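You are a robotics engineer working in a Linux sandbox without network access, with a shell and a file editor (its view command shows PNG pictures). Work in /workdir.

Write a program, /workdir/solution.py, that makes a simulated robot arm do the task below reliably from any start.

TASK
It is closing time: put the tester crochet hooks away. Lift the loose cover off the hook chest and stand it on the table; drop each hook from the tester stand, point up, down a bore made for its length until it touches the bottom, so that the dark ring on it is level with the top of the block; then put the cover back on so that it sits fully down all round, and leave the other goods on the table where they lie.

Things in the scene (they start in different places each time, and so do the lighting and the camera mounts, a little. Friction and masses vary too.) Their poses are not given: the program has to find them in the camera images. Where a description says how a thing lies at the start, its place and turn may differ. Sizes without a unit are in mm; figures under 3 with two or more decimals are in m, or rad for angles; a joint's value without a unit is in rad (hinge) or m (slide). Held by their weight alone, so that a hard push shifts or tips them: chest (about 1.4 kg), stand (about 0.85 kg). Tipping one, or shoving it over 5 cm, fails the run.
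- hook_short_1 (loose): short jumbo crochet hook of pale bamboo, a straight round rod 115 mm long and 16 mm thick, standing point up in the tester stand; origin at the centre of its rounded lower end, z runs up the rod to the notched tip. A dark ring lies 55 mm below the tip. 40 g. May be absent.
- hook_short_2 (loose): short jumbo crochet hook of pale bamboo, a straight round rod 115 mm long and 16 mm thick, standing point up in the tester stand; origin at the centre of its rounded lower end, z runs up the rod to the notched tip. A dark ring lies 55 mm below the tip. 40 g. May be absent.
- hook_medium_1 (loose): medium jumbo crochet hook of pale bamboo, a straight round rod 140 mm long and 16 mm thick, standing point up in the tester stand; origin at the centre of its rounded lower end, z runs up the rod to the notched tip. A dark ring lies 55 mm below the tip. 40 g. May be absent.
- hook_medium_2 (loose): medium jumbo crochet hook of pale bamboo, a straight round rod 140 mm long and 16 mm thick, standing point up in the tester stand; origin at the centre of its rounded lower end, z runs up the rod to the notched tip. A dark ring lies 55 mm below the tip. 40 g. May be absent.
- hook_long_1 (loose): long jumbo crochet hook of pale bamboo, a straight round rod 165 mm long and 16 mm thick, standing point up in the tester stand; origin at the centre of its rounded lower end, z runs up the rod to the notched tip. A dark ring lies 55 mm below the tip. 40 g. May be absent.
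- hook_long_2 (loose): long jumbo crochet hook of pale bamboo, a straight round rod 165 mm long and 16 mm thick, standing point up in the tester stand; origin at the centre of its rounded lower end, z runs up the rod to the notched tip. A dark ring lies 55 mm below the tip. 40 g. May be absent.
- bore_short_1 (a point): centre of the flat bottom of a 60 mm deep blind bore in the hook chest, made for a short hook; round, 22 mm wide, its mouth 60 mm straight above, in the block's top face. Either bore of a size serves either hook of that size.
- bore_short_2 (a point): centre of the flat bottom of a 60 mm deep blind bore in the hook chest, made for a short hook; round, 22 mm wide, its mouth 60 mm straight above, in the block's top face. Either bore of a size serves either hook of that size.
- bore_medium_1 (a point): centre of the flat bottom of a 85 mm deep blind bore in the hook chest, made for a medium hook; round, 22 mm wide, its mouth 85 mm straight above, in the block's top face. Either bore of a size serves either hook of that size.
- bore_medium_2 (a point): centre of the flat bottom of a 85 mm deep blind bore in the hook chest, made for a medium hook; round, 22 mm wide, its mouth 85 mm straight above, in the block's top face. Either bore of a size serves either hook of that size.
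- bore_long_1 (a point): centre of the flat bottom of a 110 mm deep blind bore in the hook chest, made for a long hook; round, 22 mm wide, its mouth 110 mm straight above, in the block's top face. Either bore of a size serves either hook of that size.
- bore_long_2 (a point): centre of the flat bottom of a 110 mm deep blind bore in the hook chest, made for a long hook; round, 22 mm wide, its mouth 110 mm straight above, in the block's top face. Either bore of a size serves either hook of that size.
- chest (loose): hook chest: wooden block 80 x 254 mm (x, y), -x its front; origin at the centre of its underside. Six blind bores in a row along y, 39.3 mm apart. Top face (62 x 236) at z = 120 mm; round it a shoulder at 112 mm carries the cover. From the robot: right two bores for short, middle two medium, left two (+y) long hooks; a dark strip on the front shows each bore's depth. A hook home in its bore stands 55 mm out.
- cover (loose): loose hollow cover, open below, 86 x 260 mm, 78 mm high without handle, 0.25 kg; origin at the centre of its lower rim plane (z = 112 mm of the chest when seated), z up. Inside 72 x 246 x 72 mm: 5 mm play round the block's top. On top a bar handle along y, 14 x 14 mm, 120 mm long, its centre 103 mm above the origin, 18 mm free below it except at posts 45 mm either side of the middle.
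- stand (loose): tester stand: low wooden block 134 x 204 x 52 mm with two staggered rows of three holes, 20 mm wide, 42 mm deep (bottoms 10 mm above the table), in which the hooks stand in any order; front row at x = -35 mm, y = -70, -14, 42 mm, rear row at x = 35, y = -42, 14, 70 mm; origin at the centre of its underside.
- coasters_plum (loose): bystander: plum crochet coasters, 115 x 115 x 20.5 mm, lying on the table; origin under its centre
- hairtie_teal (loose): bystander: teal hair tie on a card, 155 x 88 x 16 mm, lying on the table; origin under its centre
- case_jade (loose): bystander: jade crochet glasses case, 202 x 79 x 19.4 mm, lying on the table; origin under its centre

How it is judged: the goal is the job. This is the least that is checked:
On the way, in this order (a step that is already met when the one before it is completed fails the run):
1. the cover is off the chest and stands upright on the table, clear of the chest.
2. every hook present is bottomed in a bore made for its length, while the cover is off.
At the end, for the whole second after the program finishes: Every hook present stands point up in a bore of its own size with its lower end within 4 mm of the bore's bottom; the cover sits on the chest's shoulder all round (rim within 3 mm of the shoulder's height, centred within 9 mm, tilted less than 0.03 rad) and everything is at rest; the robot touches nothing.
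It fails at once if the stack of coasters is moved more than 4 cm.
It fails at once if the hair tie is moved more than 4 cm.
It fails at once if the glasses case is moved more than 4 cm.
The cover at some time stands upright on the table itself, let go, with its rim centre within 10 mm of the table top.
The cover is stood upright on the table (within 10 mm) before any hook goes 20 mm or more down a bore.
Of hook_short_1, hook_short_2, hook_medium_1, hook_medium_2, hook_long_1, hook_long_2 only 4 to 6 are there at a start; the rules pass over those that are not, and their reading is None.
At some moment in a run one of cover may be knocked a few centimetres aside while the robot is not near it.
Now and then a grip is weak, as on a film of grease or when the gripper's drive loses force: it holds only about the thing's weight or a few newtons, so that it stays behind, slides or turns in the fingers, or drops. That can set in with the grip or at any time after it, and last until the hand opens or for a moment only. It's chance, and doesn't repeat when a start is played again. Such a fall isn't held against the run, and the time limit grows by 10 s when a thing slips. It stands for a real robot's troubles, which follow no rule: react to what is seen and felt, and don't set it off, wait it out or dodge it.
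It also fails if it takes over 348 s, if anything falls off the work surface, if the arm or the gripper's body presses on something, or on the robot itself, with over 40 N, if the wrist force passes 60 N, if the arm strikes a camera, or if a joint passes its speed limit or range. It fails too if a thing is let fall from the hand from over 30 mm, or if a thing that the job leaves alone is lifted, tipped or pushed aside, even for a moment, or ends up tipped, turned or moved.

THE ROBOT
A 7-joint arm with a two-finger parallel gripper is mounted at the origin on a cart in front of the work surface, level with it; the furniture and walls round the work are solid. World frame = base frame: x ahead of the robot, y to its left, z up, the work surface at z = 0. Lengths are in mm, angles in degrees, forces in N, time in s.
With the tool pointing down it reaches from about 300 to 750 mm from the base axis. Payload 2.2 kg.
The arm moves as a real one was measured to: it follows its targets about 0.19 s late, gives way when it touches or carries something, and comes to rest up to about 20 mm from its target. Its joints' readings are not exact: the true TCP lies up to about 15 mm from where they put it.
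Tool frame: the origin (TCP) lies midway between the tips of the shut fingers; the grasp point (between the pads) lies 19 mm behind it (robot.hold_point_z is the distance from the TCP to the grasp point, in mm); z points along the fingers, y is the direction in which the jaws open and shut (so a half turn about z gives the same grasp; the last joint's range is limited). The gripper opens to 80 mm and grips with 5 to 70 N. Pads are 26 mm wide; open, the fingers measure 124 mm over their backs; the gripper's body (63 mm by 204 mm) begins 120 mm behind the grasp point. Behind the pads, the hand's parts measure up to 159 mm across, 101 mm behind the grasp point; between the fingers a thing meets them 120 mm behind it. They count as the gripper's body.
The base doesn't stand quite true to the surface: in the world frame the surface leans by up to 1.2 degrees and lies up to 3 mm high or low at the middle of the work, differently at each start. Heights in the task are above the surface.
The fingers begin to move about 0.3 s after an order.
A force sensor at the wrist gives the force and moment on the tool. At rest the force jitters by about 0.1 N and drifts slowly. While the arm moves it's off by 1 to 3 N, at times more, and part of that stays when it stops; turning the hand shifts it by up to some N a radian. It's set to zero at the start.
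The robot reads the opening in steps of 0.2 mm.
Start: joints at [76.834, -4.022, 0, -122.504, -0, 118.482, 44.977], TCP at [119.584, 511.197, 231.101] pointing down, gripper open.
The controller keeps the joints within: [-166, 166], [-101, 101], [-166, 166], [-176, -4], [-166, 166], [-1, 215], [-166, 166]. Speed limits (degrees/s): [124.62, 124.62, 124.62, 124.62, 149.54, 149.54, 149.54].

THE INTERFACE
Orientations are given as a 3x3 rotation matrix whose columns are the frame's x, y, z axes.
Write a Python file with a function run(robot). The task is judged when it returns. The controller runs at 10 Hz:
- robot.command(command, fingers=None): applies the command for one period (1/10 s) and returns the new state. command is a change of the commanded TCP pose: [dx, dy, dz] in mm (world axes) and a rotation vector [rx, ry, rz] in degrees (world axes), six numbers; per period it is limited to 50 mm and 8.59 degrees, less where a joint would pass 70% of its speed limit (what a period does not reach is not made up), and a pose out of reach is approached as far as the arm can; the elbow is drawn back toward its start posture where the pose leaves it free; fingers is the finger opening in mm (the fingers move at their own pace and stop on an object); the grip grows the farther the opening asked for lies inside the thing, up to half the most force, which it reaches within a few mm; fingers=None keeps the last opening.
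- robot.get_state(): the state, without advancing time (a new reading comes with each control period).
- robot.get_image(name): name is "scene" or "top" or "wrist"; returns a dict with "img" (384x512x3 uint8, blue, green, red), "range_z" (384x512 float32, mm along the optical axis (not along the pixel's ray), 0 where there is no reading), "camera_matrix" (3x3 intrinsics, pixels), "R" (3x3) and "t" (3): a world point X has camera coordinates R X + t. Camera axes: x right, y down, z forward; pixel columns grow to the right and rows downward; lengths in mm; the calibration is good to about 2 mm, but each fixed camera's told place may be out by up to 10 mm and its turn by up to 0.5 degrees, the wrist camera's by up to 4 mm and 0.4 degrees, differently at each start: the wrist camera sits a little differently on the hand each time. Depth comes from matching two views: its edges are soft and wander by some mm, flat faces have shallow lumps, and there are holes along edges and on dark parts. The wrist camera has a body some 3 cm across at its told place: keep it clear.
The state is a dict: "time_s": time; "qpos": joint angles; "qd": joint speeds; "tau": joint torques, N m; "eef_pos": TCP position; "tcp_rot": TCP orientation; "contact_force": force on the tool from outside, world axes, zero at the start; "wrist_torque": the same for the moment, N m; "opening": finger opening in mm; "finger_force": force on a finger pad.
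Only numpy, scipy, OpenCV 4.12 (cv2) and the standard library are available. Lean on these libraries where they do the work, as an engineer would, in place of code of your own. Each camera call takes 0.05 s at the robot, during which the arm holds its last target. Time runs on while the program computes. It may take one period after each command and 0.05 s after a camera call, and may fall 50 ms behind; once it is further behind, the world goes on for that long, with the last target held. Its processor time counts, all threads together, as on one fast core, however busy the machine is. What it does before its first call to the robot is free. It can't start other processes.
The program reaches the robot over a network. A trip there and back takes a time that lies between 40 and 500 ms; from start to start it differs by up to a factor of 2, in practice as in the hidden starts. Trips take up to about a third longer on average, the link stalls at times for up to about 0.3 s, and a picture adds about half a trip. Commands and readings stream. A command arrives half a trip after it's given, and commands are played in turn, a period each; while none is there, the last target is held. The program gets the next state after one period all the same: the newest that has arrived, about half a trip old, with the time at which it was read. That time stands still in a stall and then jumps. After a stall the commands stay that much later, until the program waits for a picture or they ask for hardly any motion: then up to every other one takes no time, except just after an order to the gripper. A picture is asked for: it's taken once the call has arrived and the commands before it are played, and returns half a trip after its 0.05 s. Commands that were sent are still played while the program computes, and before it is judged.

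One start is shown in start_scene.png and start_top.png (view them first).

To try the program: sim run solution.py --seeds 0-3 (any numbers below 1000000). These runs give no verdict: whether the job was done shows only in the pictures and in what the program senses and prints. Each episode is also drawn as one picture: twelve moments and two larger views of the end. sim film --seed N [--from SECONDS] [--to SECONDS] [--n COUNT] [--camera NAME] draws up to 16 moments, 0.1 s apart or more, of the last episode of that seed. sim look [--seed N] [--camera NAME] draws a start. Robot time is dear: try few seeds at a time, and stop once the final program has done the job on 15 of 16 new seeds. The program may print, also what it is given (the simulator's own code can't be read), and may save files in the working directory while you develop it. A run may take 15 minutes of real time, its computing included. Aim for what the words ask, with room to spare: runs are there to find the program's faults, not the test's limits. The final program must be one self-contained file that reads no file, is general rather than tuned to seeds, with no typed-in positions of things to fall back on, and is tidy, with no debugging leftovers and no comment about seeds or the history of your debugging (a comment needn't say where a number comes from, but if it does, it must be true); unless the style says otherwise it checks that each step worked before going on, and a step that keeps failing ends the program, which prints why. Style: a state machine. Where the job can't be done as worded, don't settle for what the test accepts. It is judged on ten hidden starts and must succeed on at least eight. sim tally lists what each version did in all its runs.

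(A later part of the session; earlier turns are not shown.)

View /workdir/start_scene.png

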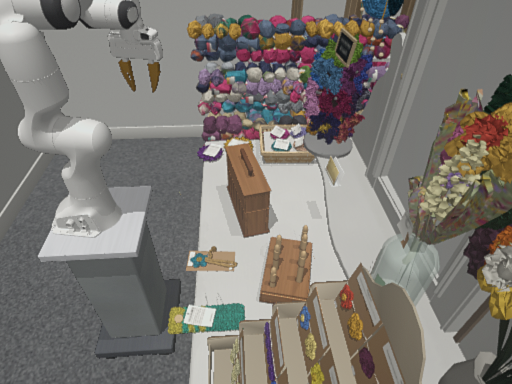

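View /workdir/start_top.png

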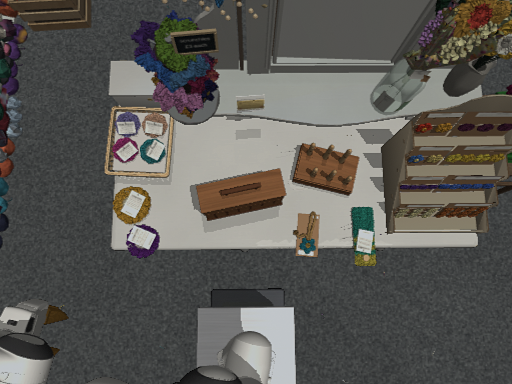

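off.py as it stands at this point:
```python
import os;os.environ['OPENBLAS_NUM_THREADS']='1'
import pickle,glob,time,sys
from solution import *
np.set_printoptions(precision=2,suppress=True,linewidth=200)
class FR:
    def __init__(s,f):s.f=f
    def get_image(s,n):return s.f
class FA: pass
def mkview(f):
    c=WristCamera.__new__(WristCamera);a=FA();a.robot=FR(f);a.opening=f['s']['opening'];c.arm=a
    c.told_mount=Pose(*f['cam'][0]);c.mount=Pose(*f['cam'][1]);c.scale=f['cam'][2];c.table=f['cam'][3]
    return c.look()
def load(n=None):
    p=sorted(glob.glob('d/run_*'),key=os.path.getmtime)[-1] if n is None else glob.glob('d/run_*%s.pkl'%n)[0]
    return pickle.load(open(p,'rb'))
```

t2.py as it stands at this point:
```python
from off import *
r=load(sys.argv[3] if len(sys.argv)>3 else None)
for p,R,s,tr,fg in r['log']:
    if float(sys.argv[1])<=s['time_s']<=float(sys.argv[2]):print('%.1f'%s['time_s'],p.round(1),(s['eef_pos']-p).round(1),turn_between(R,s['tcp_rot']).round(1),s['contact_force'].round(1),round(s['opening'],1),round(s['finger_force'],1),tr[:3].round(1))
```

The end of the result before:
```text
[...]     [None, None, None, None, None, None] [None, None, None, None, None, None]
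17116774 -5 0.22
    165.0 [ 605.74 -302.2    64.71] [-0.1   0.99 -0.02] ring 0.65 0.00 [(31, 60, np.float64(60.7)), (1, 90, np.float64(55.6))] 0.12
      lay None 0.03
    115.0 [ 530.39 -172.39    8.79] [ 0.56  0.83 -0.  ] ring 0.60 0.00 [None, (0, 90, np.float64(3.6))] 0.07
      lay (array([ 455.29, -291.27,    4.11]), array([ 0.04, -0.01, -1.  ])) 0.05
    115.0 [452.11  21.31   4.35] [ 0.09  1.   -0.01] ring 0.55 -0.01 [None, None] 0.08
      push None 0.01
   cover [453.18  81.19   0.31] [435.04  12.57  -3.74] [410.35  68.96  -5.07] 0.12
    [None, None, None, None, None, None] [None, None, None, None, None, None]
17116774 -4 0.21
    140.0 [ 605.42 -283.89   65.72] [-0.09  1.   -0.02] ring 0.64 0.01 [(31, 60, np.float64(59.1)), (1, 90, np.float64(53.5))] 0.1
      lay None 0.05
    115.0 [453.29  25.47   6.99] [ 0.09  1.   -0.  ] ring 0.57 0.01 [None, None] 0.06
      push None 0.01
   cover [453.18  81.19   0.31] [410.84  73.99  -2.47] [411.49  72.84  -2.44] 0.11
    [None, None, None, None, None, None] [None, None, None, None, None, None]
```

```bash
cd /workdir; cat > t7.py <<'E'
from off import *
R=load('17116774')['shots'];top=View(R[1],told_pose(R[1]),np.zeros(3));f=R[-5];v=mkview(f);ch,st=Pose(*f['chest']),Pose(*f['stand'])
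sur=Surroundings(top,ch.p-find_block(top,190,(86,260),12).p,ch,st)
m=v.bamboo()&v.valid&(v.height(v.points)>4)
a=f['img'].copy();a[m]=(0,0,255);a[m&(sur.clearance(v.points)<=5)]=(255,0,0)
cv2.imwrite('a.png',cv2.resize(a,None,fx=2,fy=2,interpolation=0))
for p in sorted(glob.glob('d/start*'))[:8]:
    d=pickle.load(open(p,'rb'));v=View(d['top'],told_pose(d['top']),np.zeros(3));ch=find_block(v,190,(86,260),12);st=find_block(v,52,(120,190),12)
    sur=Surroundings(v,np.zeros(3),ch,st);cov=parking_place(Scene(sur,v.table,ch,st,None,[]));print(ch.p,cov.p)
    for bore in(5,4,2,0):
        L=BORE_LENGTHS[bore]
        hooks=[Hook(ch.world(BORE_MOUTHS[i]+55*Z),ch.up,BORE_LENGTHS[i]) for i in range(bore+1,6)]
        sc=Scene(sur,v.table,ch,st,cov,hooks);out=[];t=time.time()
        for th in(0,30,45,60,75,90):
            ax=-(turn(th*Y)@Z);held=Hook((2*Z if th else -10*Z)+30*ax,ax,L)
            bottom=ch.world(BORE_MOUTHS[bore]-(L-59)*Z)
            op=[(placing(held.butt,bottom,upright(ch.yaw+s,ch.up)@JAWS_ALONG_X@turn_onto(ax,-Z)),.1*abs(s)*(th<20)) for s in range(-180,180,15)]
            op=[(p,c) for p,c in op if posture(p.shifted((L-25)*Z)) is not None]
            h=sc.choose(op,NARROW,-5)
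            if h is None:out.append(None);continue
            s0=Pose(np.array([560,-250,120.]),JAWS_ALONG_X)
            sw=sc.swing(s0,posture(s0),h.shifted((L-31)*Z),0,held)
            out.append((round(Pose(h.p,h.R@turn_onto(ax,-Z).T@JAWS_ALONG_X).yaw-ch.yaw),np.int32(posture(h)[4:]).tolist(),sw and len(sw)))
        print('  ',bore,out,round(time.time()-t,1))
E
python3 t7.py
```

View /workdir/a.png

```bash
cd /workdir; sim run dev.py --seeds 10-13 | cut -c1-170
```

```text
[551.78  11.07   6.75] [426.    80.     4.71]
   5 [(-15, [0, 129, -11], 21), (180, [39, 128, 114], 21), (180, [54, 120, 98], 21), (180, [65, 108, 86], 21), (60, [-96, 109, 18], 21), (30, [-71, 79, 14], 21)] 1.0
   4 [(0, [0, 130, -30], 21), (180, [38, 126, 111], 21), (180, [52, 117, 96], 21), (180, [61, 105, 85], 21), (150, [99, 110, 69], 11), (30, [-73, 81, 17], 21)] 0.8
   2 [(0, [0, 131, -38], 21), (180, [35, 121, 105], 21), (180, [47, 111, 93], 21), (180, [55, 99, 84], 21), (180, [61, 88, 78], 21), (135, [108, 92, 54], 11)] 0.7
   0 [(0, [0, 131, -46], 11), (180, [32, 116, 100], 11), (180, [43, 105, 90], 21), (180, [50, 93, 83], 21), (180, [56, 81, 79], 21), (135, [98, 91, 58], 11)] 0.9
[607.83 -56.78   1.62] [468.    50.     2.85]
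   5 [(0, [0, 125, -33], 21), (180, [36, 121, 113], 11), (180, [50, 113, 100], 11), (180, [60, 102, 90], 21), (45, [-86, 107, 12], 21), (30, [-77, 84, 12], 21)] 0.9
   4 [(0, [0, 126, -37], 11), (180, [35, 119, 110], 11), (180, [48, 110, 98], 11), (180, [58, 99, 90], 11), (150, [93, 109, 75], 11), (30, [-80, 86, 14], 11)] 0.9
   2 [(0, [0, 126, -44], 11), (180, [33, 115, 105], 11), (180, [44, 104, 96], 11), (180, [53, 93, 89], 11), (180, [60, 82, 86], 11), (135, [106, 95, 62], 11)] 0.7
   0 [(0, [0, 126, -52], 11), (180, [30, 109, 101], 11), (180, [40, 98, 94], 21), (165, [58, 100, 90], 21), (135, [93, 109, 75], 11), (135, [97, 93, 66], 11)] 0.6
[568.29  53.86  -5.59] [438.    50.    -2.58]
   5 [(0, [0, 128, -43], 21), (-180, [33, 117, 105], 21), (-180, [44, 107, 94], 21), (-180, [53, 95, 87], 21), (0, [-56, 81, 5], 21), (15, [-71, 81, 13], 21)] 0.6
   4 [(0, [0, 128, -47], 21), (-180, [32, 114, 103], 21), (-180, [42, 104, 93], 21), (-180, [50, 92, 87], 21), (150, [80, 102, 76], 21), (30, [-87, 91, 22], 21)] 0.7
   2 [(0, [0, 127, -54], 11), (-180, [29, 109, 98], 21), (-180, [38, 98, 91], 21), (-180, [46, 85, 87], 21), (120, [108, 114, 69], 11), (165, [67, 75, 79], 21)] 0.5
   0 [(0, [0, 126, -61], 11), (-180, [26, 104, 95], 11), (-180, [35, 91, 90], 11), (150, [60, 104, 89], 21), (120, [98, 112, 73], 11), (120, [101, 95, 63], 11)] 0.7
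[482.44  22.76   7.18] [606.   -20.     6.37]
   5 [(0, [0, 130, -19], 21), (180, [42, 133, 117], 11), (180, [59, 124, 98], 11), (180, [70, 112, 84], 21), (60, [-84, 104, 18], 21), (15, [-55, 64, 10], 21)] 0.6
   4 [(0, [0, 131, -23], 21), (180, [41, 130, 114], 11), (180, [56, 121, 96], 21), (180, [66, 109, 83], 21), (75, [-107, 112, 24], 21), (60, [-89, 90, 30], 11)] 0.9
   2 [(0, [0, 132, -32], 11), (180, [38, 125, 107], 11), (180, [50, 115, 92], 21), (180, [58, 103, 81], 21), (180, [63, 91, 73], 21), (180, [66, 79, 67], 21)] 0.7
   0 [(0, [0, 132, -42], 11), (180, [34, 120, 101], 11), (180, [45, 109, 88], 21), (180, [51, 97, 80], 21), (180, [56, 86, 74], 21), (180, [59, 74, 69], 21)] 0.9
[542.71  39.9   -5.22] [432.   100.    -3.22]
   5 [(-30, [0, 127, 9], 21), (180, [40, 132, 120], 11), (180, [57, 124, 101], 21), (180, [69, 113, 88], 21), (60, [-88, 107, 15], 21), (45, [-77, 85, 16], 21)] 1.0
   4 [(0, [0, 128, -24], 21), (180, [39, 129, 116], 11), (180, [55, 122, 100], 21), (180, [66, 110, 87], 21), (150, [107, 114, 68], 11), (30, [-68, 78, 12], 21)] 1.0
   2 [(0, [0, 129, -31], 11), (180, [37, 125, 110], 11), (180, [50, 116, 96], 21), (180, [59, 105, 85], 21), (180, [65, 93, 78], 21), (165, [82, 88, 66], 21)] 0.8
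   0 [(0, [0, 130, -39], 11), (180, [34, 120, 105], 11), (180, [45, 110, 93], 11), (180, [53, 99, 84], 21), (180, [59, 87, 79], 21), (135, [105, 93, 55], 11)] 0.6
[525.69  37.11  10.82] [408.    90.    12.19]
   5 [(0, [0, 128, -27], 21), (180, [38, 126, 114], 21), (180, [52, 118, 99], 21), (180, [62, 107, 87], 21), (0, [-48, 67, 5], 21), (15, [-61, 69, 9], 21)] 0.5
   4 [(0, [0, 128, -31], 21), (180, [37, 124, 111], 21), (180, [50, 115, 97], 21), (180, [59, 104, 86], 21), (150, [95, 109, 71], 11), (0, [-56, 61, 6], 21)] 0.5
   2 [(0, [0, 129, -39], 21), (180, [34, 119, 105], 21), (180, [45, 109, 93], 21), (180, [53, 98, 85], 21), (180, [59, 86, 79], 21), (135, [105, 93, 56], 11)] 0.6
   0 [(0, [0, 129, -48], 11), (180, [31, 114, 100], 11), (180, [40, 103, 91], 21), (180, [48, 92, 84], 21), (180, [54, 80, 80], 21), (135, [94, 92, 60], 11)] 0.5
[595.29  53.95  -5.6 ] [444.    50.    -4.36]
   5 [(45, [1, 127, -82], 21), (60, [-46, 153, -52], 21), (45, [-66, 136, -15], 21), (-180, [57, 100, 89], 21), (15, [-62, 88, 5], 21), (45, [-94, 93, 23], 21)] 0.6
   4 [(45, [1, 127, -86], 11), (150, [44, 139, 126], 11), (-180, [46, 108, 96], 11), (-180, [55, 97, 89], 11), (150, [88, 106, 75], 11), (30, [-82, 88, 17], 11)] 0.7
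   2 [(0, [0, 127, -48], 11), (-180, [32, 113, 102], 11), (-180, [42, 102, 94], 11), (-180, [50, 90, 88], 11), (135, [97, 110, 72], 11), (165, [73, 79, 78], 11)] 0.6
   0 [(0, [0, 126, -55], 11), (-180, [29, 107, 99], 11), (-180, [38, 95, 92], 11), (165, [55, 97, 89], 21), (120, [108, 114, 70], 11), (165, [69, 74, 82], 21)] 0.5
[601.65  35.2    3.84] [450.    50.     1.97]
   5 [(60, [0, 127, -96], 21), (60, [-47, 152, -50], 21), (-180, [49, 112, 97], 21), (-180, [59, 101, 89], 21), (15, [-62, 86, 5], 21), (45, [-93, 92, 23], 21)] 0.5
   4 [(-30, [0, 127, -9], 11), (-180, [35, 119, 107], 11), (-180, [47, 109, 96], 11), (-180, [56, 98, 88], 11), (150, [90, 106, 74], 11), (30, [-82, 87, 17], 11)] 0.7
   2 [(0, [0, 128, -47], 11), (-180, [32, 114, 103], 11), (-180, [43, 103, 94], 11), (-180, [51, 91, 88], 11), (135, [99, 110, 71], 11), (165, [74, 80, 77], 11)] 0.6
   0 [(0, [1, 127, -54], 11), (-180, [30, 109, 99], 11), (-180, [39, 97, 92], 21), (-180, [47, 84, 88], 21), (165, [63, 86, 84], 21), (135, [94, 91, 66], 11)] 0.6
```

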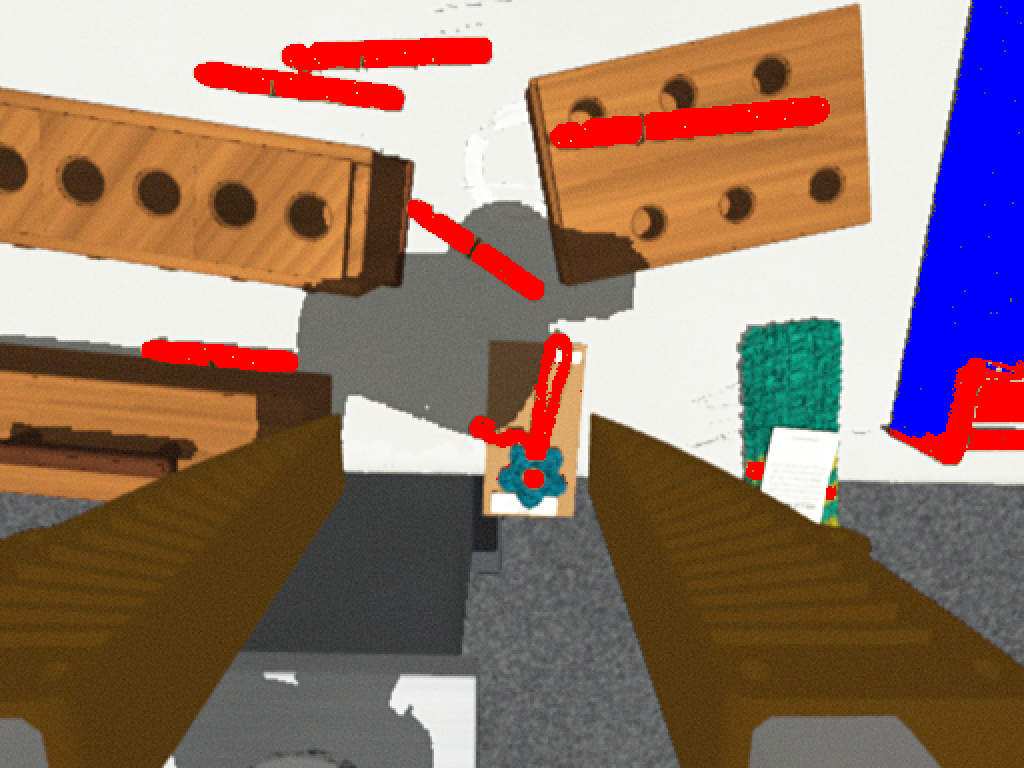

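```text
seed 10: ran (105.62 s, 1.12 s of it while the program computed)
  peaks (forces smoothed over 0.04 s; joint_speed as a share of its limit): {'wrist_N': 7.99, 'joint_speed': 0.31}
  printed:
    [ 42.4 s] 165 mm hook is in bore 6, 55.1 mm out
    [ 59.5 s] 165 mm hook is in bore 5, 54.8 mm out
    [ 67.1 s] grip_hook: hook slipped
    [ 80.9 s] insert_hook: hook stopped 48 mm above the bottom
    [ 86.2 s] insert_hook: hook stopped 37 mm above the bottom
    [ 92.4 s] insert_hook: hook stopped 46 mm above the bottom
    [ 98.2 s] insert_hook: hook stopped 21 mm above the bottom
    [104.2 s] insert_hook: hook stopped 27 mm above the bottom
    [104.2 s] stopped: insert_hook keeps failing (hook stopped 27 mm above the bottom)
    d/run_17955496.pkl
seed 11: ran (69.82 s, 0.68 s of it while the program computed)
  peaks (forces smoothed over 0.04 s; joint_speed as a share of its limit): {'wrist_N': 6.91, 'joint_speed': 0.29}
  printed:
    [ 39.9 s] insert_hook: hook stopped 30 mm above the bottom
    [ 45.8 s] insert_hook: hook stopped 45 mm above the bottom
    [ 54.4 s] insert_hook: hook stopped 24 mm above the bottom
    [ 61.5 s] insert_hook: hook stopped 44 mm above the bottom
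    [ 68.4 s] insert_hook: hook stopped 50 mm above the bottom
    [ 68.4 s] stopped: insert_hook keeps failing (hook stopped 50 mm above the bottom)
    d/run_17908631.pkl
seed 12: ran (114.7 s, 1.68 s of it while the program computed)
  peaks (forces smoothed over 0.04 s; joint_speed as a share of its limit): {'wrist_N': 6.38, 'joint_speed': 0.27}
  printed:
    [ 40.0 s] 165 mm hook is in bore 6, 54.5 mm out
    [ 57.0 s] 165 mm hook is in bore 5, 54.6 mm out
    [ 72.7 s] 140 mm hook is in bore 4, 54.4 mm out
    [ 88.5 s] 115 mm hook is in bore 2, 54.5 mm out
    [112.2 s] done: 4 hooks put away, cover -0.1 mm from the shoulder, 3.6 mm off centre
    d/run_17947150.pkl
seed 13: ran (198.34 s, 2.81 s of it while the program computed)
  peaks (forces smoothed over 0.04 s; joint_speed as a share of its limit): {'wrist_N': 9.6, 'joint_speed': 0.35}
  printed:
    [ 43.1 s] 165 mm hook is in bore 6, 54.3 mm out
    [ 53.5 s] grip_hook: hook slipped
    [ 60.0 s] grip_hook: hook slipped
    [ 76.3 s] 165 mm hook is in bore 5, 54.5 mm out
    [ 91.4 s] insert_hook: hook stopped 35 mm above the bottom
    [ 95.4 s] insert_hook: hook stopped 35 mm above the bottom
    [101.6 s] insert_hook: hook stopped 29 mm above the bottom
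    [108.2 s] 140 mm hook is in bore 4, 54.7 mm out
    [124.7 s] 140 mm hook is in bore 3, 54.6 mm out
    [138.7 s] insert_hook: hook stopped 35 mm above the bottom
    [145.1 s] 115 mm hook is in bore 2, 54.4 mm out
    [161.5 s] insert_hook: hook stopped 31 mm above the bottom
    [166.4 s] insert_hook: hook stopped 25 mm above the bottom
    [172.2 s] 115 mm hook is in bore 1, 54.8 mm out
    [195.5 s] done: 6 hooks put away, cover +0.0 mm from the shoulder, 4.1 mm off centre
    d/run_18084601.pkl
seed 10 drawn, picture: /workdir/pics/film_18_10.png
seed 11 drawn, picture: /workdir/pics/film_18_11.png
seed 12 drawn, picture: /workdir/pics/film_18_12.png
seed 13 drawn, picture: /workdir/pics/film_18_13.png
4 run
```

```bash
cd /workdir; python3 t2.py 36.5 40 17908631; python3 t2.py 43 46 17908631|tail -18;echo; python3 t2.py 48 53.5 18084601 | tail -32; python3 t2.py 57 60 18084601|head -20
cat > t8.py <<'E'
from off import *
for n in sys.argv[1:]:
  print(n)
  for f in load(n)['shots']:
    if 'insert_hook' in f['who']:
        v=mkview(f);h=held_hook(v,Hook(*f['held']));c0=Pose(*f['chest']);c=fit_outlines(v,c0,CHEST_OUTLINES)
        print(round(f['s']['time_s']),h and (h.tip,h.butt),c and (c0.local(c.p),round(c.yaw-c0.yaw,2)),f['cam'][1][0]-f['cam'][0][0])
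E
python3 t8.py 17908631 17955496 18084601 17947150
```

```text
36.5 [584.2  51.6 144.7] [-0.9 -0.1 21.6] [ 0.  -0.1  0. ] [ 0.1  0.1 -0.4] 13.1 35.0 [-2.  -1.3 -2.3]
36.6 [584.4  51.5 140.2] [-0.9 -0.1 21.6] [ 0.  -0.1  0. ] [ 0.1 -0.4 -0.4] 13.1 35.0 [-2.  -1.3 -2.3]
36.7 [584.5  51.4 135.7] [-0.9 -0.  21.7] [ 0.  -0.1  0. ] [ 0.1 -0.6 -0.1] 13.1 35.0 [-2.  -1.3 -2.3]
36.8 [584.7  51.3 131.2] [-1.   0.  21.7] [ 0.  -0.1  0. ] [ 0.2 -1.6 -0.6] 13.1 35.0 [-2.  -1.3 -2.3]
36.9 [584.9  51.3 127.1] [-1.1  0.1 21.3] [ 0.1 -0.1  0. ] [ 0.  -0.8 -0.2] 13.1 35.0 [-2.  -1.3 -2.3]
37.0 [585.   51.2 124.5] [-1.1  0.1 19.4] [ 0.1 -0.1  0. ] [-0.2 -0.5 -0.8] 13.1 35.0 [-2.  -1.3 -2.3]
37.0 [585.   51.2 123.4] [-1.1  0.1 19.8] [ 0.1 -0.1  0. ] [ 0.1 -0.3 -0.7] 13.1 35.0 [-2.  -1.3 -2.3]
37.2 [585.   51.2 123.4] [-1.   0.  12.3] [ 0.1 -0.  -0. ] [ 0.2 -0.3  0.1] 13.1 35.0 [-2.  -1.3 -2.3]
37.3 [585.   51.2 123.4] [-0.2  0.  11.2] [ 0.1 -0.2  0. ] [-1.7 -0.   6.4] 13.1 35.0 [-2.  -1.3 -2.3]
37.4 [584.7  51.3 136.5] [ 0.1  0.  -2. ] [-0. -0.  0.] [-1.7 -0.1  6.6] 13.1 35.0 [-2.  -1.3 -2.3]
37.5 [584.6  51.3 140.5] [ 0.2 -0.1 -6. ] [-0. -0.  0.] [-1.6 -0.   6.6] 13.1 35.0 [-2.  -1.3 -2.3]
37.6 [584.4  51.5 146.5] [  0.4  -0.2 -12. ] [-0. -0.  0.] [-1.6 -0.   7. ] 13.1 35.0 [-2.  -1.3 -2.3]
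37.7 [584.1  51.6 152.5] [  0.7  -0.3 -18. ] [-0. -0.  0.] [-1.4 -0.   5.9] 13.1 35.0 [-2.  -1.3 -2.3]
37.8 [583.9  51.7 158.5] [  0.3  -0.5 -23.5] [-0.  0.  0.] [ 0.1 -0.2 -0.3] 13.1 35.0 [-2.  -1.3 -2.3]
37.9 [583.7  51.8 164.5] [  0.6  -0.6 -27.6] [-0.  0.  0.] [-0.3 -0.4 -0.4] 13.1 35.0 [-2.  -1.3 -2.3]
38.0 [583.4  51.9 170.5] [  0.8  -0.9 -28.9] [-0.1  0.  -0. ] [-0.7  0.1 -0.8] 13.1 35.0 [-2.  -1.3 -2.3]
38.1 [583.2  52.  176.5] [  1.   -1.2 -29.3] [-0.1  0.  -0. ] [-0.8  0.  -0.9] 13.1 35.0 [-2.  -1.3 -2.3]
38.2 [583.   52.1 182.5] [  1.2  -1.5 -28.5] [-0.1 -0.  -0. ] [-0.1 -0.2 -1.1] 13.1 35.0 [-2.  -1.3 -2.3]
38.3 [582.8  52.2 188.5] [  1.3  -1.7 -27.8] [-0.1 -0.  -0. ] [ 0.4  0.2 -0.8] 13.1 35.0 [-2.  -1.3 -2.3]
38.4 [582.5  52.3 194.5] [  1.4  -1.7 -28.4] [-0.2 -0.1 -0.1] [0.5 0.2 0.1] 13.1 35.0 [-2.  -1.3 -2.3]
38.5 [582.3  52.4 200.5] [  1.4  -1.6 -27.3] [-0.2 -0.1 -0.1] [ 0.1  0.4 -0.3] 13.1 35.0 [-2.  -1.3 -2.3]
38.6 [582.1  52.5 206.5] [  1.5  -1.5 -27.8] [-0.2 -0.1 -0.1] [ 0.8  0.  -0.4] 13.1 35.0 [-2.  -1.3 -2.3]
38.7 [581.8  52.6 212.5] [  1.6  -1.4 -27.9] [-0.2 -0.1 -0.1] [ 0.3 -0.6 -0.1] 13.1 35.0 [-2.  -1.3 -2.3]
38.8 [581.6  52.8 218.5] [  1.7  -1.2 -27.3] [-0.2 -0.2 -0.1] [ 0.4  0.1 -0.2] 13.1 35.0 [-2.  -1.3 -2.3]
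38.9 [581.4  52.9 224.5] [  1.7  -1.2 -27.3] [-0.2 -0.2 -0.1] [ 0.5  0.1 -0.6] 13.1 35.0 [-2.  -1.3 -2.3]
39.0 [581.1  53.  230.5] [  1.7  -1.2 -27.2] [-0.2 -0.2 -0.1] [ 0.5 -0.6 -0.4] 13.1 35.0 [-2.  -1.3 -2.3]
39.1 [580.9  53.1 236.3] [  1.7  -1.3 -28.1] [-0.2 -0.2 -0.1] [ 0.6 -0.9  0.3] 13.1 35.0 [-2.  -1.3 -2.3]
39.2 [580.8  53.1 240.2] [  1.6  -1.3 -24.9] [-0.2 -0.2 -0.1] [ 0.8  0.3 -0.2] 13.1 35.0 [-2.  -1.3 -2.3]
39.3 [580.7  53.2 242.1] [  1.4  -1.3 -21.3] [-0.2 -0.2 -0.1] [0.4 0.2 0.4] 13.1 35.0 [-2.  -1.3 -2.3]
39.4 [580.7  53.2 242.1] [  1.1  -1.2 -14.8] [-0.2 -0.2 -0.1] [ 0.5  0.1 -0.7] 13.1 35.0 [-2.  -1.3 -2.3]
39.4 [580.7  53.2 242.1] [  1.   -1.2 -13.3] [-0.2 -0.2 -0.1] [ 0.5  0.2 -0.4] 13.1 35.0 [-2.  -1.3 -2.3]
39.6 [580.7  53.2 242.1] [ 0.7 -1.  -4.1] [-0.2 -0.2 -0.1] [ 0.  -0.2  0.2] 13.1 35.0 [-2.  -1.3 -2.3]
39.7 [580.7  53.2 242.1] [ 0.6 -0.9 -0.1] [-0.2 -0.2 -0.1] [-0.1  0.1  0.3] 13.1 35.0 [-2.  -1.3 -2.3]
39.8 [580.7  53.2 242.1] [ 0.6 -0.9  1.3] [-0.2 -0.3 -0.1] [ 0.1  0.3 -0.2] 13.1 35.0 [-2.  -1.3 -2.3]
39.9 [580.7  53.2 242.1] [ 0.5 -0.9  1.4] [-0.2 -0.2 -0.1] [-0.1 -0.2 -0. ] 13.1 35.0 [-2.  -1.3 -2.3]
44.1 [583.2  52.4 140.4] [ 1.  -0.  -5.8] [ 0.  -0.1  0. ] [-1.5 -0.2  6.1] 13.1 35.0 [-2.  -1.3 -2.3]
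44.2 [583.   52.4 146.4] [  0.7  -0.2 -11.5] [ 0.  -0.1  0. ] [ 0.1 -0.5 -0.6] 13.1 35.0 [-2.  -1.3 -2.3]
44.3 [582.8  52.5 152.4] [  0.7  -0.3 -15.8] [ 0.  -0.1  0. ] [-0.1 -0.3 -0.2] 13.1 35.0 [-2.  -1.3 -2.3]
44.4 [582.6  52.6 158.4] [  0.9  -0.4 -17.9] [ 0. -0. -0.] [ 0.3 -0.2 -0.9] 13.1 35.0 [-2.  -1.3 -2.3]
44.5 [582.4  52.7 164.4] [  1.2  -0.6 -18.5] [ 0.  -0.1 -0. ] [-0.  -0.  -0.4] 13.1 35.0 [-2.  -1.3 -2.3]
44.6 [582.2  52.7 170.4] [  1.3  -0.8 -17.3] [ 0.  -0.1 -0. ] [-0.  -0.3  0.7] 13.1 35.0 [-2.  -1.3 -2.3]
44.7 [582.   52.8 176.4] [  1.4  -1.  -16.6] [ 0.  -0.1 -0. ] [ 0.4 -0.6  0.2] 13.1 35.0 [-2.  -1.3 -2.3]
44.7 [581.8  52.9 182.4] [  1.5  -1.1 -21.5] [ 0.  -0.1 -0. ] [-0.  -0.3 -0.3] 13.1 35.0 [-2.  -1.3 -2.3]
44.9 [581.6  52.9 188.4] [  1.4  -1.  -16.1] [ 0.  -0.2 -0. ] [ 0.5 -1.   0.3] 13.1 35.0 [-2.  -1.3 -2.3]
45.0 [583.   52.  172.3] [-0.1  0.1  4.5] [-0.  -0.1  0. ] [ 0.2 -0.4  0.1] 13.1 35.0 [-2.  -1.3 -2.3]
45.1 [583.   52.  172.3] [-0.4  0.2  6.9] [-0.  -0.1  0. ] [ 0.4  0.  -0.4] 13.1 35.0 [-2.  -1.3 -2.3]
45.2 [583.   52.  172.3] [-0.7  0.2 10.9] [-0.  0.  0.] [-0.2 -0.4  0.2] 13.1 35.0 [-2.  -1.3 -2.3]
45.3 [583.   52.  172.3] [-0.5  0.2 11.6] [-0. -0.  0.] [-0.  -0.4  0.5] 13.1 35.0 [-2.  -1.3 -2.3]
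45.4 [583.   52.  172.3] [-1.   0.2  8.6] [-0.  0.  0.] [-0.3 -0.4  0.6] 13.1 35.0 [-2.  -1.3 -2.3]
45.5 [583.   52.  172.3] [-0.7  0.3  3.2] [-0. -0.  0.] [ 0.5 -0.3 -0.4] 13.1 35.0 [-2.  -1.3 -2.3]
45.6 [583.   52.  172.3] [-0.6  0.4  0.3] [-0.  0.  0.] [ 0.4 -0.6 -0.6] 13.1 35.0 [-2.  -1.3 -2.3]
45.7 [583.   52.  172.3] [-0.5  0.4 -0.4] [-0.  0.  0.] [ 0.3 -0.3 -0.5] 13.1 35.0 [-2.  -1.3 -2.3]
45.8 [583.   52.  172.3] [-0.3  0.4 -0.4] [-0.  0.  0.] [-0.1 -0.4 -0.3] 13.1 35.0 [-2.  -1.3 -2.3]

50.3 [ 598.9 -333.1  184.3] [  1.2  -0.3 -22.9] [ 0.  -0.2  0. ] [ 1.1 -0.   0.1] 14.8 4.1 [-1.8 -2.1 -3.6]
50.3 [ 600.1 -333.3  161.4] [0. 0. 0.] [0. 0. 0.] [ 1.1 -0.   0.1] 14.8 4.1 [-1.8 -2.1 -3.6]
50.5 [ 600.1 -333.3  161.4] [-1.  -1.  14.8] [-0.4  0.2 -0. ] [ 0.6 -1.  -0.4] 11.9 35.0 [-1.8 -2.1 -3.6]
50.6 [ 600.1 -333.3  161.4] [-0.9 -0.9 20.7] [-0.4  0.2 -0. ] [-0.4  0.1  0.3] 11.9 35.0 [-1.8 -2.1 -3.6]
50.7 [ 599.1 -334.2  180.5] [-0.   0.3  1.8] [ 0. -0.  0.] [ 0.3 -0.2  1.8] 11.9 35.0 [-1.8 -2.1 -3.6]
50.8 [ 599.1 -334.2  177.1] [-1.2  1.5 -2.4] [0.2 0.2 0.1] [ 0.8 -0.  -0.4] 11.9 35.0 [-1.8 -2.1 -3.6]
50.9 [ 599.1 -334.2  172.1] [-1.2  1.8 -5.7] [0.2 0.2 0.1] [ 0.7 -0.2 -1.2] 11.9 35.0 [-1.8 -2.1 -3.6]
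51.0 [ 599.1 -334.1  167.1] [-0.4  1.3 -3.8] [0.2 0.1 0.1] [-0.4  0.1 -1.8] 11.9 35.0 [-1.8 -2.1 -3.6]
51.1 [ 599.1 -334.1  162.1] [1.3 0.4 4.7] [-0.  -0.2  0.1] [ 0.2 -0.3 -0.7] 11.9 35.0 [-1.8 -2.1 -3.6]
51.2 [ 599.1 -334.   157.1] [ 2.  -0.2 12.1] [-0.2 -0.4  0.1] [-0.9  0.  -0.1] 11.9 35.0 [-1.8 -2.1 -3.6]
51.3 [ 599.  -334.   152.1] [ 2.  -0.2 17. ] [-0.2 -0.4  0.1] [-0.2 -0.  -0.4] 11.9 35.0 [-1.8 -2.1 -3.6]
51.4 [ 599.  -334.   147.1] [ 1.6 -0.1 21.2] [-0.2 -0.3  0.1] [ 0.8 -0.1 -0.2] 11.9 35.0 [-1.8 -2.1 -3.6]
51.5 [ 599.  -333.9  142.1] [ 1.   0.1 23.6] [-0.2 -0.3  0.1] [0.5 0.5 0.3] 11.9 35.0 [-1.8 -2.1 -3.6]
51.6 [ 599.  -333.9  137.7] [ 0.5  0.4 22.1] [-0.2 -0.2  0.1] [-0.2 -0.5 -0.7] 11.9 35.0 [-1.8 -2.1 -3.6]
51.7 [ 599.  -333.9  135. ] [ 0.3  0.6 18. ] [-0.2 -0.2  0.1] [ 0.6  0.5 -0.4] 11.9 35.0 [-1.8 -2.1 -3.6]
51.8 [ 599.  -333.8  133.9] [ 0.3  0.7 14.5] [-0.1 -0.2  0.1] [ 0.3 -0.4  0. ] 11.9 35.0 [-1.8 -2.1 -3.6]
51.9 [ 599.  -333.8  133.9] [0.3 0.7 9.5] [-0.1 -0.1  0.1] [ 0.  -0.4 -0.5] 11.9 35.0 [-1.8 -2.1 -3.6]
52.0 [ 599.  -333.8  133.9] [0.3 0.7 3.6] [ 0.  -0.1  0. ] [-1.   0.5  7.9] 11.9 35.0 [-1.8 -2.1 -3.6]
52.1 [ 599.3 -333.1  137.5] [ 0.5 -0.7 -0. ] [-0.1 -0.1 -0. ] [-0.2 -0.1  2.9] 11.9 35.0 [-1.8 -2.1 -3.6]
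52.2 [ 599.3 -333.1  137.5] [ 0.5 -0.7 -0. ] [-0.1 -0.1 -0. ] [-0.4  0.1  3.1] 11.9 35.0 [-1.8 -2.1 -3.6]
52.3 [ 599.3 -333.1  137.5] [ 0.5 -0.7  0. ] [-0.1 -0.1 -0. ] [-0.6  0.   3. ] 11.9 35.0 [-1.8 -2.1 -3.6]
52.4 [ 599.3 -333.1  137.5] [ 0.6 -0.6  0. ] [-0.1 -0.1 -0. ] [-0.6  0.   2.2] 11.9 35.0 [-1.8 -2.1 -3.6]
52.5 [ 599.3 -333.1  137.5] [ 0.6 -0.5  0.1] [-0.1 -0.1 -0. ] [-0.3  0.   1.8] 11.9 35.0 [-1.8 -2.1 -3.6]
52.6 [ 599.3 -333.1  137.5] [ 0.7 -0.4  0.1] [-0.  -0.1 -0. ] [ 0.1 -0.2  0.8] 15.3 1.6 [-1.8 -2.1 -3.6]
52.7 [ 599.3 -333.1  137.5] [ 0.9 -0.1  0.1] [-0.  -0.1  0. ] [ 0.3 -0.3 -0.1] 26.0 0.0 [-1.8 -2.1 -3.6]
52.8 [ 599.3 -333.1  137.5] [1.  0.2 0. ] [-0.  -0.1  0. ] [ 0.1 -0.3 -0.3] 32.8 0.0 [-1.8 -2.1 -3.6]
52.9 [ 599.3 -333.1  142.5] [ 1.1  0.2 -4.9] [-0.  -0.2  0. ] [ 0.  -0.1 -0.2] 33.8 0.0 [-1.8 -2.1 -3.6]
53.0 [ 599.3 -333.1  152.5] [  1.1   0.3 -14.9] [-0.  -0.2  0. ] [ 0.1 -0.  -0.1] 34.0 0.0 [-1.8 -2.1 -3.6]
53.1 [ 599.3 -333.1  164.5] [  1.    0.3 -26.9] [-0.  -0.2  0. ] [ 0.2 -0.1  0. ] 34.0 0.0 [-1.8 -2.1 -3.6]
53.2 [ 599.3 -333.1  176.5] [  1.1   0.3 -38.8] [-0.  -0.2  0. ] [ 0.1 -0.1 -0.2] 34.0 0.0 [-1.8 -2.1 -3.6]
53.3 [ 599.3 -333.1  188.5] [  0.9   0.3 -47.8] [-0.  -0.1  0.1] [ 0.3 -0.5 -0.9] 34.0 0.0 [-1.8 -2.1 -3.6]
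53.4 [ 599.3 -333.1  195.5] [  0.9   0.1 -46.9] [-0.  -0.   0.1] [ 0.3 -0.4 -1.5] 34.0 0.0 [-1.8 -2.1 -3.6]
57.0 [ 600.4 -334.1  135.6] [ 0.1  0.2 -1.6] [-0.1  0.  -0. ] [-0.  -0.3  0.2] 30.6 0.0 [-1.8 -2.1 -3.6]
57.1 [ 600.4 -334.1  135.6] [ 0.1  0.2 -1.6] [-0.1  0.  -0. ] [-0.1 -0.3  0.2] 21.6 0.0 [-1.8 -2.1 -3.6]
57.2 [ 600.4 -334.1  135.6] [ 0.1  0.2 -1.6] [-0.1  0.  -0. ] [ 0.1 -0.4 -0.2] 11.9 35.1 [-1.8 -2.1 -3.6]
57.4 [ 600.4 -334.1  135.6] [ 0.1  0.2 -1.6] [-0.1  0.  -0. ] [ 0.1 -0.3  0. ] 11.9 35.0 [-1.8 -2.1 -3.6]
57.5 [ 600.4 -334.1  137.9] [ 0.1  0.2 -3.9] [-0.1  0.  -0. ] [ 0.1 -0.4  0.1] 15.3 2.3 [-1.8 -2.1 -3.6]
57.5 [ 600.5 -333.9  134. ] [-0. -0.  0.] [-0. -0. -0.] [ 0.1 -0.2 -0.1] 15.3 1.8 [-1.8 -2.1 -3.6]
57.6 [ 600.5 -333.9  134. ] [ 0.2 -0.1  0.3] [-0. -0.  0.] [ 0.2 -0.3 -0.4] 15.3 1.8 [-1.8 -2.1 -3.6]
57.8 [ 600.5 -333.9  134. ] [ 0.4 -0.2  0.7] [-0.  -0.1 -0. ] [ 0.2 -0.5  0.5] 15.3 1.8 [-1.8 -2.1 -3.6]
57.8 [ 600.7 -334.2  134.4] [0.2 0.  0.4] [-0.1 -0.  -0. ] [ 0.1 -0.2  0.1] 15.3 1.8 [-1.8 -2.1 -3.6]
58.0 [ 600.6 -334.2  134. ] [0.4 0.  0.8] [-0.1 -0.  -0. ] [ 0.1 -0.4  0.2] 15.3 1.8 [-1.8 -2.1 -3.6]
58.0 [ 600.4 -334.2  133.6] [0.5 0.  1.1] [-0.2 -0.  -0. ] [ 0.1 -0.5  0.1] 15.3 1.8 [-1.8 -2.1 -3.6]
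58.1 [ 600.4 -334.2  133.6] [0.5 0.  1.1] [-0.2 -0.  -0. ] [ 0.  -0.1 -0. ] 15.3 1.8 [-1.8 -2.1 -3.6]
58.2 [ 600.4 -334.2  133.6] [0.5 0.1 1.1] [-0.2 -0.  -0. ] [ 0.2 -0.3  0. ] 15.3 1.8 [-1.8 -2.1 -3.6]
58.4 [ 600.4 -334.2  133.6] [0.5 0.  1.1] [-0.2 -0.  -0. ] [ 0.1 -0.3  0.2] 15.3 1.8 [-1.8 -2.1 -3.6]
58.4 [ 600.4 -334.2  133.6] [ 0.5 -0.   1.1] [-0.2 -0.  -0. ] [-0.1 -0.3 -0. ] 15.3 1.8 [-1.8 -2.1 -3.6]
58.5 [ 600.4 -334.2  133.6] [ 0.5 -0.   1.1] [-0.2 -0.  -0. ] [ 0.1 -0.2  0.2] 15.3 1.8 [-1.8 -2.1 -3.6]
58.6 [ 600.4 -334.2  133.6] [ 0.5 -0.1  1.1] [-0.2 -0.  -0. ] [ 0.1 -0.5  0. ] 15.3 1.8 [-1.8 -2.1 -3.6]
58.8 [ 600.4 -334.2  133.6] [ 0.5 -0.   1.1] [-0.2 -0.  -0. ] [-0.   0.1  0.1] 15.3 1.8 [-1.8 -2.1 -3.6]
58.9 [ 600.4 -334.2  133.6] [ 0.5 -0.1  1.1] [-0.2 -0.  -0. ] [-0.2 -0.2  0. ] 15.3 1.8 [-1.8 -2.1 -3.6]
59.0 [ 600.4 -334.2  133.6] [ 0.5 -0.   1.1] [-0.2 -0.  -0. ] [ 0.1 -0.1  0. ] 15.3 1.8 [-1.8 -2.1 -3.6]
17908631
33 (array([ -0.21,   0.1 , -72.14]), array([-0.48,  0.15, 92.86])) (array([1.11, 1.31, 1.56]), np.float64(-0.05)) [ 2.77 -0.55 -2.21]
40 (array([ -0.6 ,   0.61, -87.11]), array([-0.2 ,  0.25, 77.89])) (array([-0.49,  0.52,  0.08]), np.float64(0.07)) [ 2.77 -0.55 -2.21]
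46 (array([ -0.65,   0.18, -64.87]), array([ -0.09,   0.18, 100.13])) (array([-1.3 ,  1.62, -0.49]), np.float64(0.2)) [ 2.77 -0.55 -2.21]
55 (array([ -0.63,   0.44, -86.03]), array([-0.3 ,  0.05, 78.97])) (array([ 1.16, -1.38,  0.43]), np.float64(-0.43)) [ 2.77 -0.55 -2.21]
62 (array([ -0.75,  -0.48, -91.28]), array([-0.24,  0.21, 73.72])) (array([-0.11,  0.32, -0.02]), np.float64(0.23)) [ 2.77 -0.55 -2.21]
17955496
35 (array([ -1.52,  -0.03, -42.86]), array([ -1.16,  -0.63, 122.14])) (array([0.33, 1.7 , 0.91]), np.float64(-0.02)) [ 1.89  3.87 -2.4 ]
53 (array([ -1.77,   0.5 , -42.47]), array([ -2.62,  -0.6 , 122.53])) (array([ 0.42, -1.61, -0.17]), np.float64(0.01)) [ 1.89  3.87 -2.4 ]
75 (array([ -0.49,   1.52, -89.07]), array([-0.83, -0.26, 50.92])) (array([-0.59, -0.52, -0.42]), np.float64(-0.36)) [ 1.89  3.87 -2.4 ]
81 (array([ -0.96,   1.55, -77.83]), array([-0.87, -0.91, 62.15])) (array([-0.6 ,  0.83,  0.02]), np.float64(0.34)) [ 1.89  3.87 -2.4 ]
86 (array([ -0.48,   2.4 , -86.71]), array([-0.93, -0.6 , 53.25])) (array([0.31, 0.21, 0.15]), np.float64(0.0)) [ 1.89  3.87 -2.4 ]
93 (array([ -0.29,   1.34, -62.24]), array([-1.02, -1.29, 77.73])) (array([-0.12, -0.41,  0.  ]), np.float64(0.09)) [ 1.89  3.87 -2.4 ]
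99 (array([ -0.57,   1.41, -68.19]), array([-0.87, -1.08, 71.79])) (array([ 0.07, -0.27,  0.04]), np.float64(-0.26)) [ 1.89  3.87 -2.4 ]
18084601
35 (array([ -0.95,   0.63, -40.83]), array([  0.05,  -0.94, 124.16])) (array([0.6 , 1.94, 0.26]), np.float64(0.05)) [-0.19 -1.17  1.8 ]
70 (array([  0.32,   0.23, -42.7 ]), array([  0.67,  -0.27, 122.3 ])) (array([ 0.11, -1.36, -0.03]), np.float64(-0.05)) [-0.19 -1.17  1.8 ]
87 (array([ -1.91,   2.28, -70.73]), array([-1.64, -0.64, 69.24])) (array([-0.39, -0.72, -0.18]), np.float64(-0.12)) [-0.19 -1.17  1.8 ]
92 (array([ -4.55,   2.  , -71.1 ]), array([ 0.49, -0.66, 68.78])) (array([-2.26,  1.47, -0.03]), np.float64(0.43)) [-0.19 -1.17  1.8 ]
96 (array([ -4.09,   1.43, -64.71]), array([ 0.73, -0.64, 75.19])) (array([-0.12,  0.55, -0.  ]), np.float64(-0.04)) [-0.19 -1.17  1.8 ]
102 (array([ -2.11,   0.99, -36.5 ]), array([ -1.41,  -0.77, 103.49])) (array([ 1.03, -0.67,  0.16]), np.float64(-0.1)) [-0.19 -1.17  1.8 ]
119 (array([ -1.71,   0.94, -42.1 ]), array([-1.69, -0.78, 97.89])) (array([ 1.4 , -2.31, -0.15]), np.float64(-0.38)) [-0.19 -1.17  1.8 ]
134 (array([ -1.24,   1.86, -76.21]), array([-1.74, -0.04, 38.77])) (array([-0.44, -0.51, -0.28]), np.float64(0.1)) [-0.19 -1.17  1.8 ]
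139 (array([ -1.86,   0.35, -42.03]), array([-1.12, -0.2 , 72.97])) (array([-0.89,  0.47,  0.06]), np.float64(0.11)) [-0.19 -1.17  1.8 ]
155 (array([ -0.09,   0.66, -72.65]), array([-1.12,  0.14, 42.35])) (array([ 0.95, -1.71, -0.35]), np.float64(-0.0)) [-0.19 -1.17  1.8 ]
162 (array([ -0.49,   0.72, -66.48]), array([-0.99, -0.59, 48.51])) (array([-0.77,  0.53, -0.1 ]), np.float64(0.1)) [-0.19 -1.17  1.8 ]
167 (array([ -0.6 ,   0.06, -41.31]), array([-1.21,  0.11, 73.69])) (array([-0.72,  0.49, -0.02]), np.float64(-0.1)) [-0.19 -1.17  1.8 ]
17947150
33 (array([ -0.23,  -0.32, -41.1 ]), array([ -1.  ,   0.54, 123.89])) (array([0.16, 2.32, 0.41]), np.float64(-0.18)) [-1.79  1.34  3.34]
50 (array([ -0.59,  -0.47, -41.01]), array([ -1.75,   0.23, 123.99])) (array([ 0.11, -1.88, -0.02]), np.float64(0.0)) [-1.79  1.34  3.34]
66 (array([ -0.48,  -0.66, -40.74]), array([-0.57,  0.2 , 99.26])) (array([ 0.15, -0.7 , -0.11]), np.float64(0.04)) [-1.79  1.34  3.34]
83 (array([ -0.03,  -0.35, -40.93]), array([-1.13,  0.03, 74.06])) (array([-0.1 , -1.  , -0.72]), np.float64(0.24)) [-1.79  1.34  3.34]
```

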